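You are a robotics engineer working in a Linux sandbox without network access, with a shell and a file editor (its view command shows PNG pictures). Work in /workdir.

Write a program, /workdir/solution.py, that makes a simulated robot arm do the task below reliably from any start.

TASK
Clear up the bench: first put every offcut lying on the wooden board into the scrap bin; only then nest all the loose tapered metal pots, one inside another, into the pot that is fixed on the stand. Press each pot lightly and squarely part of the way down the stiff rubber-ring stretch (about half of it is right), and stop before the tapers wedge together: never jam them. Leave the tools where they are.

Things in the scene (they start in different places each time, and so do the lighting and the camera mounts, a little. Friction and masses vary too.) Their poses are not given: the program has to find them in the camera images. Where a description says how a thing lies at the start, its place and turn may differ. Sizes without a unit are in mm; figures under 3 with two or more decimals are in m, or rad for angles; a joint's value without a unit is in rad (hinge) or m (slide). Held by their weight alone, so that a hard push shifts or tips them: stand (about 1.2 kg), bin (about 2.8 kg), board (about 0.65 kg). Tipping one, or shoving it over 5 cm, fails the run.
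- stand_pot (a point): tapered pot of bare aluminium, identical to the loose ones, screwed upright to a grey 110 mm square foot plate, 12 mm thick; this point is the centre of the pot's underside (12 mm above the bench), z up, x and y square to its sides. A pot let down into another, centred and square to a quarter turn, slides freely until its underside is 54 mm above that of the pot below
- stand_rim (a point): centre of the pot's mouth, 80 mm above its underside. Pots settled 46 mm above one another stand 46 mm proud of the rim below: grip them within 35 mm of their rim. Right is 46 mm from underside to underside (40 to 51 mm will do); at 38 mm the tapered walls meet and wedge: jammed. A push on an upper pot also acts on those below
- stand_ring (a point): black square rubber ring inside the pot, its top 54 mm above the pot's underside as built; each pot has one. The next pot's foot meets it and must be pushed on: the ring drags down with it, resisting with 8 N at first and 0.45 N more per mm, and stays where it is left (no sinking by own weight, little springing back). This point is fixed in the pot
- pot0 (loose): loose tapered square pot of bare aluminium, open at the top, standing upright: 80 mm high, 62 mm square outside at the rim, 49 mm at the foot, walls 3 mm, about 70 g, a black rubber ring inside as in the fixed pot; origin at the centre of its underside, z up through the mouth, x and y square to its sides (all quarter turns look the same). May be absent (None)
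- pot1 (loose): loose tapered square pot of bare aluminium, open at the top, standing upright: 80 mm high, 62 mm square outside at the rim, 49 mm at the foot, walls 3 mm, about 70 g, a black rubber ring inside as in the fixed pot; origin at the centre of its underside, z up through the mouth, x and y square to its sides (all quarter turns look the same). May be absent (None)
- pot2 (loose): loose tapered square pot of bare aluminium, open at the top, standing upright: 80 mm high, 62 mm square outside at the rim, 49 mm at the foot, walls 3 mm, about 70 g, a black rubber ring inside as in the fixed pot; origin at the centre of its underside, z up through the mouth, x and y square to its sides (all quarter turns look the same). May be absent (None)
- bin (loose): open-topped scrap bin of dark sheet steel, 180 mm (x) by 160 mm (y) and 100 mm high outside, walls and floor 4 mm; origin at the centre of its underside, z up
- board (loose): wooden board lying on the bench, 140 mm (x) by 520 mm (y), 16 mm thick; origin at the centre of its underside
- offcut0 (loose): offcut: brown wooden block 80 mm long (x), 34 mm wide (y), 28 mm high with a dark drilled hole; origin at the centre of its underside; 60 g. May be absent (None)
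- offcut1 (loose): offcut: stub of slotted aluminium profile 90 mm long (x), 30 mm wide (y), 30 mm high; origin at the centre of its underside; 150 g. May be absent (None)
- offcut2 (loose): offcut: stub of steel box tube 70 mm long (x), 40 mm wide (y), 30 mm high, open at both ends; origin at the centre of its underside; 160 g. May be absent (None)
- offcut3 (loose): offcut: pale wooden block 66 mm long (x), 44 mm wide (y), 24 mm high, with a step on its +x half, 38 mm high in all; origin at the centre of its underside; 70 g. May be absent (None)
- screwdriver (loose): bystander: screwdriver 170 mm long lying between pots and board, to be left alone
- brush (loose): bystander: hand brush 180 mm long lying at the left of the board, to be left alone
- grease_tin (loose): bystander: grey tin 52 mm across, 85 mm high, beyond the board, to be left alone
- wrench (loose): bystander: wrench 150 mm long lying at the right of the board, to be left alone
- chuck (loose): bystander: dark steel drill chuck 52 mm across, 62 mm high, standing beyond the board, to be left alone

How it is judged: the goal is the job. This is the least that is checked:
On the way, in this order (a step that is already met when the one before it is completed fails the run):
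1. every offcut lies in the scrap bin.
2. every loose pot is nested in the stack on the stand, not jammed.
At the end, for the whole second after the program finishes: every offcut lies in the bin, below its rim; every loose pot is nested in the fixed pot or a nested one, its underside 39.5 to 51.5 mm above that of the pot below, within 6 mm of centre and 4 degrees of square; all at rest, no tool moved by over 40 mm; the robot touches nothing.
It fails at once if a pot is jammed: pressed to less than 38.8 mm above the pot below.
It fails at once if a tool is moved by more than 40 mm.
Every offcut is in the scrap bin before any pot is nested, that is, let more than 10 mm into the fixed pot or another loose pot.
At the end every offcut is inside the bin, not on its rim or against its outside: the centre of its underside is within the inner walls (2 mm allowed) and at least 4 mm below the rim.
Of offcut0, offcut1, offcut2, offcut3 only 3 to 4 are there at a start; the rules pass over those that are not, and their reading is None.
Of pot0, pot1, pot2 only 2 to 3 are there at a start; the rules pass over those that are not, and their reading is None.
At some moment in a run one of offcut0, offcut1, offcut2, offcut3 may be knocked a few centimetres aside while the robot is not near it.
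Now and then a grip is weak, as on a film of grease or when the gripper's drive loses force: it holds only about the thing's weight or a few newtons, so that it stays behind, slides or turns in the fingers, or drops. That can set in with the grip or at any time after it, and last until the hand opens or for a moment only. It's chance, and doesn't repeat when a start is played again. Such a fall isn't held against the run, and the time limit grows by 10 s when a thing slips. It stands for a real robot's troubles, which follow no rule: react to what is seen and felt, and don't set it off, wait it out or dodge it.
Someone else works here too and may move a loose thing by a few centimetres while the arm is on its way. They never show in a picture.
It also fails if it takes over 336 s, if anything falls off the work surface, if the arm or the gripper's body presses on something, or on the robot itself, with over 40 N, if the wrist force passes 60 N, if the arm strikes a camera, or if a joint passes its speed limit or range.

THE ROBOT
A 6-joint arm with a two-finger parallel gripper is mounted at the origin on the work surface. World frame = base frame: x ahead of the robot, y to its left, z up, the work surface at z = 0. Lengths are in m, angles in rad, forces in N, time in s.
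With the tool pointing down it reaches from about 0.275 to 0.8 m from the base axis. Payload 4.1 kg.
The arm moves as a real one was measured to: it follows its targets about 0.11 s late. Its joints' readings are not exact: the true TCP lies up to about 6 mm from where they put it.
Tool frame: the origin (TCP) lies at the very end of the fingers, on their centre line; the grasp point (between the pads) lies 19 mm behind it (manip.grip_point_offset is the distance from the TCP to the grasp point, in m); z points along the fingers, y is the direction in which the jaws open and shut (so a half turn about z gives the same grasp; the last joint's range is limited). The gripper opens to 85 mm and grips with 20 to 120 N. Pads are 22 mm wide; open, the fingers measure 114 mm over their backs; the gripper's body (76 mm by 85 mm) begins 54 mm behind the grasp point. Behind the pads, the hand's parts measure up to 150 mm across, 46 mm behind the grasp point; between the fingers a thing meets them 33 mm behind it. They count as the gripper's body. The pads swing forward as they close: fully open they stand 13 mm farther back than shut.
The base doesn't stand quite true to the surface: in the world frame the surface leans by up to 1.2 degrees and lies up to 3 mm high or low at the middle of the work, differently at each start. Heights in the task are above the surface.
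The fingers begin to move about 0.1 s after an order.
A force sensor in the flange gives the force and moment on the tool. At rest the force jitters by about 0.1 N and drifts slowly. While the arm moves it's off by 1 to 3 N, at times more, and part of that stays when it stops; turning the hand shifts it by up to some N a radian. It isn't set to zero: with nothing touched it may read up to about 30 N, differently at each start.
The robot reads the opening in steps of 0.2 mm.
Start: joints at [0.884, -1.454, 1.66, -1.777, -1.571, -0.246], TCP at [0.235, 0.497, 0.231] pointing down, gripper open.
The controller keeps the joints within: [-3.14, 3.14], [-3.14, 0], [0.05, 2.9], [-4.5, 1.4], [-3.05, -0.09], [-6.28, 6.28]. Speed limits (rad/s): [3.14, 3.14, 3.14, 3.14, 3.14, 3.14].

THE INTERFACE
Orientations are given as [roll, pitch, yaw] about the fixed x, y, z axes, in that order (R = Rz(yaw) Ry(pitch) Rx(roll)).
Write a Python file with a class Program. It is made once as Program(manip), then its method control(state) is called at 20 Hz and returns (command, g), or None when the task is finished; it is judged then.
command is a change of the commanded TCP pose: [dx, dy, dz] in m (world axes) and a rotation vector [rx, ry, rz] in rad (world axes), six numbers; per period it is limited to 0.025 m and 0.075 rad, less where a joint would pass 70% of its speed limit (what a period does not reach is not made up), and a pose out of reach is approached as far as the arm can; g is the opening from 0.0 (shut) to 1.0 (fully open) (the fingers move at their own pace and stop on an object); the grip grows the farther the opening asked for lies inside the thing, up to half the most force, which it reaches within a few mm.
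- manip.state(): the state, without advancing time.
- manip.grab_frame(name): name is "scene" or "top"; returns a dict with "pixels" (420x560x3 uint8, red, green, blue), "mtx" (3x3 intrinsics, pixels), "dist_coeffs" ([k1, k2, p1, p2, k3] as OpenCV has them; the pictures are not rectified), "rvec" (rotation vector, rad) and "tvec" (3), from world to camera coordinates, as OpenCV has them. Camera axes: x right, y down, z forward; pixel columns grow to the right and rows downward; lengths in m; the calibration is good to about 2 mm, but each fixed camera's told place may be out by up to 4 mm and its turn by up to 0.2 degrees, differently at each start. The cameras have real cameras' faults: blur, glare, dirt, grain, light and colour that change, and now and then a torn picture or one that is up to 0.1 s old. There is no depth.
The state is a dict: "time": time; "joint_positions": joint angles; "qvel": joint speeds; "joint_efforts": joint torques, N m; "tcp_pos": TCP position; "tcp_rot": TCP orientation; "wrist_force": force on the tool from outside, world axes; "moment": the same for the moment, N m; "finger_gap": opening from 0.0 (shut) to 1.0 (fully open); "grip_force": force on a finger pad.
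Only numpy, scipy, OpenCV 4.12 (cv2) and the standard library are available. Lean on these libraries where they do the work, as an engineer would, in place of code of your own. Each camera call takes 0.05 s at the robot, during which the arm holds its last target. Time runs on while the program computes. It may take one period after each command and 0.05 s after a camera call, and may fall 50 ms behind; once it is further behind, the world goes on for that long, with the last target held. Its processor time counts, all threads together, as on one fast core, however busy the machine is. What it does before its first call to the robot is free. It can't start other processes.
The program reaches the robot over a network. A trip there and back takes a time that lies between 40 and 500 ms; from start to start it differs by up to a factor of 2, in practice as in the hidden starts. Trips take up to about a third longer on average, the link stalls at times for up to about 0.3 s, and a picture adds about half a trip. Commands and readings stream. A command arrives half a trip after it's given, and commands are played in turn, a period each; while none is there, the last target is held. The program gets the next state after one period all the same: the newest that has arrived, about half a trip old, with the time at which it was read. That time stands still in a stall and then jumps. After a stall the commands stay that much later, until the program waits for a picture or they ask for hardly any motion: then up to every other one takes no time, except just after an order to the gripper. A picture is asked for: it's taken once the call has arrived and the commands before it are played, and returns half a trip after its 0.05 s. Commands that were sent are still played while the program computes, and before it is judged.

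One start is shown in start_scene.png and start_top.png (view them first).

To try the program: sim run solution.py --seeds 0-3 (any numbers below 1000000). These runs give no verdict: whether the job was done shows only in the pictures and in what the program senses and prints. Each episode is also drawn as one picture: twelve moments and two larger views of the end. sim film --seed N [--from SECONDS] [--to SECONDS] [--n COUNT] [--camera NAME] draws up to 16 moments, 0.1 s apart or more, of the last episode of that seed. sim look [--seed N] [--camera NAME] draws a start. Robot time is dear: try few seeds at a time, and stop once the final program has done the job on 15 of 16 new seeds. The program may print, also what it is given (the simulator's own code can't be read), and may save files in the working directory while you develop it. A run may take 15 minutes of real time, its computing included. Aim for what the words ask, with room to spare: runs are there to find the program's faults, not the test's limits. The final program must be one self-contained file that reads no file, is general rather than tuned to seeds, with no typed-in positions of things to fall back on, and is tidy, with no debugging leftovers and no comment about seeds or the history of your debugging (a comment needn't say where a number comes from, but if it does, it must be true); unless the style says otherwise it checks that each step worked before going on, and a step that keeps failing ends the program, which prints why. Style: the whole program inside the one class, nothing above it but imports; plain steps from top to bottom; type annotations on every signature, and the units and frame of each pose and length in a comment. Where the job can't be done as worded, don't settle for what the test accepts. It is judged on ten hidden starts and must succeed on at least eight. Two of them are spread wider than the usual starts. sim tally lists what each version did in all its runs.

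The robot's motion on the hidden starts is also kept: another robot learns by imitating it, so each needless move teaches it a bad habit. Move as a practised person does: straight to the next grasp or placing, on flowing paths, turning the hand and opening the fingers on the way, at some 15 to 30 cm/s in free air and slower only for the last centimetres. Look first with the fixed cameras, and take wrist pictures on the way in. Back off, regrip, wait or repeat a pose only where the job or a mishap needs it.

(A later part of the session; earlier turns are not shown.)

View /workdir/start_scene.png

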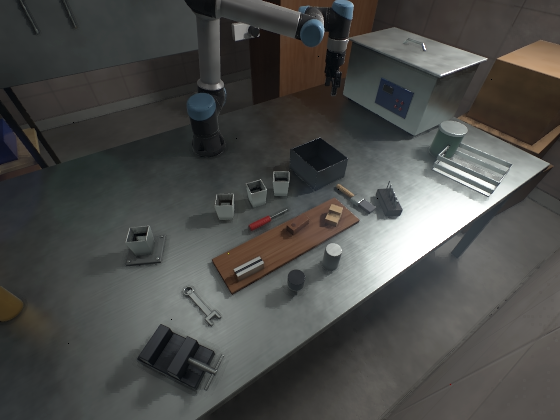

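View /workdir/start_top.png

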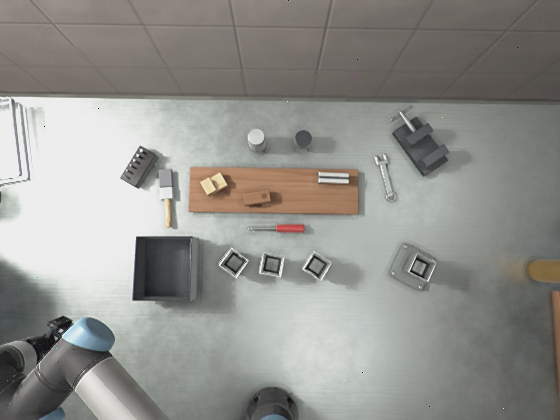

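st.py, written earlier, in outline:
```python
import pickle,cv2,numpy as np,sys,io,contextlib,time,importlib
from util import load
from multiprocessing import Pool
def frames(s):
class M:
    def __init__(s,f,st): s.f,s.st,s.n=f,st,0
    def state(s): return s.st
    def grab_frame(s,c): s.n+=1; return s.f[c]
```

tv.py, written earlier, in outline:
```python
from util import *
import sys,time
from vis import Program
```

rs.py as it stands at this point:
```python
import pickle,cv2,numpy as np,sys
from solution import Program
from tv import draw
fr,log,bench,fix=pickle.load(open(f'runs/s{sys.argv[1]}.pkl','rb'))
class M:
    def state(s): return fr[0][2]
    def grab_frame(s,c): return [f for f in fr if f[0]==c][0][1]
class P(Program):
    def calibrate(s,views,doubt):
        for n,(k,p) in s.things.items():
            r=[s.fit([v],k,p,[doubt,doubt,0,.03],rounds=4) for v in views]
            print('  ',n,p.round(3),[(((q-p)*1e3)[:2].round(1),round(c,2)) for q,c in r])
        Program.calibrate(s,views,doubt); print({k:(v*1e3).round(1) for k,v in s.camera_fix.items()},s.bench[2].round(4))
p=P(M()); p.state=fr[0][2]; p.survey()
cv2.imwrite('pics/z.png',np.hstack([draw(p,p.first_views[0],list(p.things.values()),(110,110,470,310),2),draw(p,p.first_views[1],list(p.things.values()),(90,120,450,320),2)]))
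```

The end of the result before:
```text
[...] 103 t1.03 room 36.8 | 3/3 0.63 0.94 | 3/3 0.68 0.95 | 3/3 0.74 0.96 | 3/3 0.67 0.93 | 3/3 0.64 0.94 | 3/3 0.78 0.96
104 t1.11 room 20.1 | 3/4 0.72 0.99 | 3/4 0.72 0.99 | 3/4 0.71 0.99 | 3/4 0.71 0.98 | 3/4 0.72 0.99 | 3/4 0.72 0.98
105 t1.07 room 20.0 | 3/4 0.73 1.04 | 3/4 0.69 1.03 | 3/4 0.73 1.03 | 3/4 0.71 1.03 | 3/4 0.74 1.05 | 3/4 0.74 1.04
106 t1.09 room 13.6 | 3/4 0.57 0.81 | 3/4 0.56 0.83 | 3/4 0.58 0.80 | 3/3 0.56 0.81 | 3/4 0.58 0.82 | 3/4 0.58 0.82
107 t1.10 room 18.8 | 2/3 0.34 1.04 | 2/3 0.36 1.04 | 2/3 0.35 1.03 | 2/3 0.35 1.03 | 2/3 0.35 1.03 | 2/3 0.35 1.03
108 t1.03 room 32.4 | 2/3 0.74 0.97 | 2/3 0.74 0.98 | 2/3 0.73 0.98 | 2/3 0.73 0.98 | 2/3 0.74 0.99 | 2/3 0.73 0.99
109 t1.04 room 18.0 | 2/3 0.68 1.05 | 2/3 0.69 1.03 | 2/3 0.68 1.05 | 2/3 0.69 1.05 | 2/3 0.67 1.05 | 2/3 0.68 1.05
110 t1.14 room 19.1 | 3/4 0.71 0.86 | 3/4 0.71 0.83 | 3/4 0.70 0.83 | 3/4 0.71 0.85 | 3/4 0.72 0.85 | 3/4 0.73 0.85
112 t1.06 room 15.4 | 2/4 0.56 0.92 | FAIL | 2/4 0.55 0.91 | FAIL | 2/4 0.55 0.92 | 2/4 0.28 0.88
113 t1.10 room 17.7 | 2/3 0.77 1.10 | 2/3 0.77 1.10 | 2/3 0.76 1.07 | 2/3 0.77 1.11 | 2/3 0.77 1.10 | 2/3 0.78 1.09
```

```bash
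cd /workdir && export OMP_NUM_THREADS=1 OPENBLAS_NUM_THREADS=1; cat > rs.py <<'P'
import pickle,cv2,numpy as np,sys
sys.argv.insert(1,'solution')
from st import *
from tv import draw
class P(Program):
    def calibrate(s,views,doubt):
        for n,(k,p) in s.things.items():
            r=[s.fit([v],k,p,[doubt,doubt,0,.03],rounds=4) for v in views]
            print('  ',n,p.round(3),[(((q-p)*1e3)[:2].round(1).tolist(),round(c,2)) for q,c in r])
        Program.calibrate(s,views,doubt); print({k:(v*1e3).round(1) for k,v in s.camera_fix.items()},s.bench[2].round(4))
    def find(s,v,k,*a,**kw):
        r=Program.find(s,v,k,*a,**kw); print('    find',k,[(q[:3].round(3).tolist(),round(c,2)) for q,c in r[:4]]); return r
ims=[]
for a in sys.argv[2:]:
    s,k=map(int,a.split('/')); F,st=frames(s); r=np.random.default_rng(s*100+k); G={}; print('=====',a)
    for c,f in F.items():
        f=dict(f)
        if k:
            R=cv2.Rodrigues(np.array(f['rvec'],float))[0]; e=-R.T@np.ravel(f['tvec'])+r.normal(0,.002,3); R=R@cv2.Rodrigues(r.normal(0,.0015,3))[0]
            f['rvec']=cv2.Rodrigues(R)[0].ravel(); f['tvec']=-R@e
        G[c]=f
    p=P(M(G,st)); p.state=st
    try: p.survey()
    except RuntimeError as e: print(e)
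    ims.append(np.hstack([draw(p,p.first_views[0],list(p.things.values()),(80,110,490,320),2),draw(p,p.first_views[1],list(p.things.values()),(70,120,480,330),2)]))
cv2.imwrite('pics/z.png',np.vstack(ims))
P
python3 rs.py 1/2 19/5 106/3 112/1
```

View /workdir/pics/z.png

```text
===== 1/2
   board [ 0.666  0.021  0.    -0.021] [([-0.3, -0.3], 1.14), ([11.7, -11.7], 1.01)]
{'top': array([ 2.5, -0. ,  0.4,  0. ,  1.7, -0. ]), 'scene': array([-2.5,  0. ,  1.3, -0.3, -1.4, -0.4])} [-0.011  0.001  1.     0.004]
    find bin [([0.392, 0.31, 0.003], 0.8), ([0.393, 0.263, 0.001], 0.33), ([0.65, 0.177, -0.011], 0.27)]
   board [ 0.672  0.021  0.    -0.021] [([-0.3, 0.0], 1.2), ([0.3, -10.8], 1.04)]
   bin [0.392 0.31  0.003 0.05 ] [([0.0, -1.2], 0.58), ([-0.3, 1.7], 1.02)]
{'top': array([ 2.6,  0.5,  0.7, -0.4,  1.8,  0.1]), 'scene': array([-2.6, -0.5,  0.5,  0.2, -1. , -0.8])} [-0.021  0.001  1.     0.01 ]
    find pot [([0.396, -0.364, 0.013], 0.69), ([0.428, 0.028, -0.003], 0.67), ([0.438, -0.089, 0.007], 0.58), ([0.43, 0.011, -0.004], 0.57)]
   board [ 0.672  0.022  0.    -0.022] [([0.0, 0.0], 1.21), ([-0.3, -13.2], 1.04)]
   bin [0.39  0.311 0.    0.06 ] [([1.5, -1.0], 0.59), ([-0.3, -0.8], 0.97)]
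   stand [ 0.396 -0.364  0.013  0.492] [([0.0, 0.3], 0.81), ([6.8, -13.1], 0.85)]
   pot 1 [ 0.428  0.028 -0.003  0.092] [([0.0, 0.5], 0.94), ([1.3, -16.4], 0.79)]
   pot 2 [ 0.438 -0.089  0.007  0.562] [([0.6, 0.3], 0.93), ([0.4, -3.6], 0.23)]
   pot 3 [0.431 0.166 0.014 1.217] [([0.5, 0.0], 0.93), ([-7.0, -10.7], 0.23)]
{'top': array([ 3.1, -2.6,  2.7,  1.4,  1.8,  1.1]), 'scene': array([-3.1,  2.6, -0.9, -0.3, -0.4, -0.7])} [-0.012  0.017  1.     0.005]
   board [ 0.672  0.014  0.    -0.023] [([0.2, 1.7], 1.22), ([1.1, -0.6], 1.02)]
   bin [0.394 0.308 0.    0.044] [([-0.7, -1.9], 0.58), ([2.1, 1.3], 0.88)]
   stand [ 0.396 -0.371  0.012  0.478] [([-0.1, -0.1], 0.84), ([1.6, -2.3], 0.84)]
   pot 1 [0.43  0.024 0.    0.097] [([-0.8, -0.3], 0.92), ([3.9, -8.1], 0.74)]
   pot 2 [ 0.44  -0.094  0.     0.594] [([-0.3, 0.5], 0.93), ([2.9, -6.1], 0.72)]
   pot 3 [0.432 0.164 0.    1.198] [([0.2, 0.3], 0.97), ([-7.5, -7.4], 0.22)]
{'top': array([ 2.4, -4.2,  0.9,  1.4,  1.5,  0.9]), 'scene': array([-2.3,  4.1,  1.5, -0.7, -1.2, -0.2])} [-0.013  0.015  1.     0.004]
    find profile [([0.66, -0.056, 0.016], 1.13), ([0.65, -0.168, 0.016], 0.62), ([0.662, 0.079, 0.016], 0.46), ([0.637, -0.197, 0.016], 0.46)]
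    find tube [([0.673, 0.074, 0.016], 1.26), ([0.664, 0.181, 0.016], 0.86), ([0.66, -0.171, 0.016], 0.75), ([0.671, 0.198, 0.016], 0.61)]
    find stepped block [([0.666, 0.181, 0.016], 0.9), ([0.673, 0.074, 0.016], 0.74), ([0.671, 0.074, 0.016], 0.74), ([0.697, 0.195, 0.016], 0.71)]
    find drilled block [([0.655, -0.169, 0.016], 0.87), ([0.655, -0.169, 0.016], 0.76), ([0.668, 0.078, 0.016], 0.72), ([0.668, 0.077, 0.016], 0.67)]
  0.0 s  found board, bin, stand, pot 1, pot 2, pot 3, tube, profile, stepped block, drilled block
===== 19/5
   board [0.679 0.06  0.    0.052] [([-0.3, 0.0], 1.08), ([-11.2, 4.7], 1.27)]
{'top': array([-2.1, -0.1, -0.4,  0.1, -1.5, -0.1]), 'scene': array([ 2.1,  0.1, -1. ,  0.2,  1.2,  0.5])} [ 0.009  0.003  1.    -0.004]
    find bin [([0.34, -0.351, -0.004], 1.14), ([0.426, -0.35, -0.006], 0.45), ([0.341, -0.512, -0.004], 0.27)]
   board [0.675 0.062 0.    0.053] [([0.5, -4.0], 1.04), ([-0.3, -0.3], 1.26)]
   bin [ 0.34  -0.351 -0.004  0.013] [([0.5, 0.3], 1.16), ([-0.5, -0.3], 1.12)]
{'top': array([-2. , -0.5, -0.4,  0.3, -1.5, -0. ]), 'scene': array([ 2. ,  0.5, -0.7,  0. ,  0.9,  0.6])} [ 0.018  0.003  1.    -0.008]
    find pot [([0.518, -0.102, 0.0], 0.95), ([0.447, 0.108, 0.004], 0.92), ([0.515, 0.016, 0.0], 0.9), ([0.335, 0.365, -0.002], 0.52)]
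   board [0.675 0.062 0.    0.053] [([0.3, -5.7], 1.03), ([-0.3, 0.9], 1.27)]
   bin [ 0.341 -0.351  0.     0.018] [([0.4, -0.3], 1.14), ([-0.9, 0.0], 1.15)]
   stand [ 0.335  0.365 -0.002  1.047] [([1.0, -0.3], 0.68), ([8.1, -1.6], 0.33)]
   pot 1 [ 0.518 -0.102  0.     0.039] [([-0.3, 0.0], 0.94), ([0.4, 1.0], 1.0)]
   pot 2 [0.447 0.108 0.004 0.   ] [([-0.6, 0.0], 1.05), ([1.0, 1.3], 0.87)]
   pot 3 [0.515 0.016 0.    0.577] [([0.4, -1.0], 1.01), ([0.4, 1.5], 0.9)]
{'top': array([-1.4,  0.2,  0.1,  0.6, -0.8, -0.7]), 'scene': array([ 1.4, -0.3, -1.9, -0.4,  0.8,  0.8])} [ 0.034 -0.009  0.999 -0.016]
   board [0.677 0.059 0.    0.055] [([-0.3, -2.4], 1.02), ([-0.2, 1.4], 1.27)]
   bin [ 0.345 -0.351  0.     0.016] [([-0.1, 0.5], 1.07), ([-0.6, -0.9], 1.16)]
   stand [0.339 0.363 0.012 1.023] [([-0.3, -0.3], 0.71), ([4.1, -1.8], 0.39)]
   pot 1 [ 0.521 -0.103  0.     0.038] [([-0.3, 0.4], 0.94), ([0.9, -0.6], 0.94)]
   pot 2 [0.447 0.109 0.    0.012] [([1.7, -0.3], 1.08), ([-3.4, 3.1], 0.84)]
   pot 3 [0.518 0.015 0.    0.581] [([0.2, 0.0], 1.02), ([-1.1, 1.2], 0.86)]
{'top': array([-1.1,  0. ,  0.7,  0.6, -0.7, -0.3]), 'scene': array([ 1.2, -0. , -2.7, -0.3,  1. ,  0.5])} [ 0.035 -0.009  0.999 -0.016]
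    find profile [([0.663, 0.148, 0.016], 1.12), ([0.656, 0.119, 0.016], 0.52), ([0.644, 0.231, 0.016], 0.52), ([0.66, 0.002, 0.016], 0.5)]
    find tube [([0.647, 0.242, 0.016], 1.2), ([0.699, -0.121, 0.016], 1.03), ([0.72, -0.116, 0.016], 0.67), ([0.642, 0.262, 0.016], 0.6)]
    find stepped block [([0.703, -0.122, 0.016], 1.12), ([0.698, -0.119, 0.016], 0.99), ([0.647, 0.246, 0.016], 0.68), ([0.646, 0.243, 0.016], 0.62)]
    find drilled block [([0.66, -0.0, 0.016], 0.84), ([0.66, -0.0, 0.016], 0.73), ([0.693, -0.122, 0.016], 0.68), ([0.693, -0.122, 0.016], 0.66)]
  0.0 s  found board, bin, stand, pot 1, pot 2, pot 3, tube, profile, stepped block, drilled block
===== 106/3
   board [ 0.583  0.005  0.    -0.355] [([0.5, -0.3], 1.13), ([5.3, 0.5], 1.36)]
{'top': array([ 0.9, -0.3,  0.1,  0.2,  0.6, -0.2]), 'scene': array([-0.9,  0.3,  0.7, -0.1, -0.6,  0.2])} [ 0.003  0.016  1.    -0.002]
    find bin [([0.503, -0.428, 0.004], 1.11), ([0.508, -0.4, 0.005], 0.55), ([0.563, -0.436, 0.002], 0.45)]
   board [ 0.586  0.005  0.    -0.353] [([-0.3, -1.5], 1.13), ([0.5, 1.2], 1.37)]
   bin [ 0.503 -0.428  0.004  3.   ] [([1.2, -1.3], 1.01), ([0.0, 0.0], 1.23)]
{'top': array([ 0.7, -0.1, -0.2,  0. ,  0.5, -0.2]), 'scene': array([-0.7,  0.1,  0.7, -0.1, -0.8,  0.1])} [ 0.009  0.006  1.    -0.005]
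    find pot [([0.444, 0.002, 0.0], 0.85), ([0.445, 0.164, 0.002], 0.83), ([0.406, 0.371, 0.014], 0.74), ([0.351, -0.25, -0.001], 0.73)]
   board [ 0.587  0.005  0.    -0.348] [([-1.5, -0.7], 1.13), ([0.6, 0.4], 1.37)]
   bin [ 0.504 -0.429  0.     3.008] [([0.4, 0.1], 1.03), ([-0.1, 0.0], 1.25)]
   stand [0.406 0.371 0.014 1.44 ] [([0.0, 0.0], 0.59), ([0.3, -0.1], 0.74)]
   pot 1 [0.444 0.002 0.    0.446] [([0.0, -0.3], 0.89), ([0.0, 1.3], 0.85)]
   pot 2 [0.445 0.164 0.002 1.024] [([-0.3, -0.6], 0.87), ([0.3, 0.7], 0.83)]
   pot 3 [ 0.351 -0.25  -0.001  0.993] [([-0.3, -0.6], 0.79), ([0.0, 0.4], 0.73)]
{'top': array([ 0.8,  0.2,  0. ,  0.1,  0.9, -0.2]), 'scene': array([-0.8, -0.2,  0.2, -0.1, -0.8, -0. ])} [ 0.004  0.009  1.    -0.002]
   board [ 0.586  0.005  0.    -0.349] [([-1.0, -0.7], 1.13), ([0.7, 0.2], 1.37)]
   bin [ 0.503 -0.429  0.     3.004] [([1.6, -0.2], 1.03), ([-0.4, -0.1], 1.24)]
   stand [0.406 0.372 0.012 1.464] [([0.0, 0.3], 0.58), ([0.0, -0.6], 0.75)]
   pot 1 [0.444 0.003 0.    0.446] [([0.1, -0.3], 0.89), ([-0.2, 0.1], 0.86)]
   pot 2 [0.444 0.165 0.    1.018] [([0.3, -0.3], 0.87), ([-0.6, 1.1], 0.8)]
   pot 3 [ 0.351 -0.25   0.     0.979] [([-0.5, 0.2], 0.79), ([0.3, 0.1], 0.72)]
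{'top': array([ 0.8,  0.2,  0. ,  0.1,  0.8, -0.2]), 'scene': array([-0.8, -0.2,  0.2, -0. , -0.7, -0. ])} [ 0.005  0.009  1.    -0.003]
    find profile [([0.522, -0.155, 0.016], 0.7), ([0.589, 0.035, 0.016], 0.53), ([0.661, 0.182, 0.016], 0.51), ([0.661, -0.124, 0.016], 0.48)]
    find tube [([0.598, 0.041, 0.016], 1.34), ([0.58, -0.07, 0.016], 0.86), ([0.453, 0.17, 0.016], 0.82), ([0.594, -0.056, 0.016], 0.58)]
    find stepped block [([0.58, -0.069, 0.016], 0.97), ([0.598, 0.042, 0.016], 0.77), ([0.598, 0.042, 0.016], 0.73), ([0.58, -0.069, 0.016], 0.65)]
    find drilled block [([0.656, 0.183, 0.016], 0.82), ([0.656, 0.183, 0.016], 0.73), ([0.592, 0.038, 0.016], 0.7), ([0.605, 0.039, 0.016], 0.69)]
  0.1 s  found board, bin, stand, pot 1, pot 2, pot 3, tube, stepped block, drilled block
===== 112/1
   board [ 0.667 -0.006  0.     0.037] [([0.0, 0.0], 1.0), ([-3.1, -8.5], 1.18)]
{'top': array([-0.7, -0. , -0.1,  0. , -0.5,  0. ]), 'scene': array([ 0.7,  0. , -0.4,  0.1,  0.4,  0.1])} [ 0.003  0.     1.    -0.001]
    find bin [([0.401, 0.423, -0.01], 0.76), ([0.403, 0.418, -0.006], 0.69), ([0.404, 0.461, -0.011], 0.44)]
   board [ 0.666 -0.014  0.     0.035] [([-0.3, 8.0], 0.99), ([0.0, -0.3], 1.17)]
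   bin [ 0.401  0.423 -0.01  -0.055] [([1.2, 11.2], 0.95), ([0.6, 0.3], 1.03)]
{'top': array([-0.8, -2.1, -1.1,  1.7, -0.6, -0.4]), 'scene': array([ 0.8,  2.1,  2.2, -1.8, -0.6,  1.4])} [ 0.021 -0.005  1.    -0.011]
    find pot [([0.455, 0.169, 0.001], 0.92), ([0.434, -0.014, 0.0], 0.79), ([0.283, -0.301, -0.003], 0.33), ([0.679, 0.413, 0.008], 0.18)]
   board [ 0.665 -0.01   0.     0.033] [([0.0, 0.0], 0.97), ([0.0, -0.3], 1.22)]
{'top': array([-0.6, -0. , -0.1,  0. , -0.4,  0. ]), 'scene': array([ 0.6,  0. , -0.3,  0.1,  0.4,  0.1])} [ 0.003 -0.     1.    -0.001]
    find bin [([0.401, 0.423, -0.01], 0.76), ([0.403, 0.418, -0.006], 0.7), ([0.404, 0.461, -0.011], 0.44)]
   board [ 0.666 -0.013  0.     0.035] [([0.3, 7.7], 0.99), ([0.0, -0.5], 1.18)]
   bin [ 0.401  0.423 -0.01  -0.055] [([1.2, 11.2], 0.95), ([0.3, 0.3], 1.03)]
{'top': array([-0.8, -2.1, -1. ,  1.7, -0.6, -0.4]), 'scene': array([ 0.8,  2.1,  2.1, -1.8, -0.5,  1.4])} [ 0.021 -0.006  1.    -0.011]
    find pot [([0.455, 0.17, -0.001], 0.91), ([0.434, -0.014, 0.0], 0.8), ([0.283, -0.301, -0.003], 0.33), ([0.679, 0.413, 0.008], 0.18)]
the pictures show only: board, bin
```

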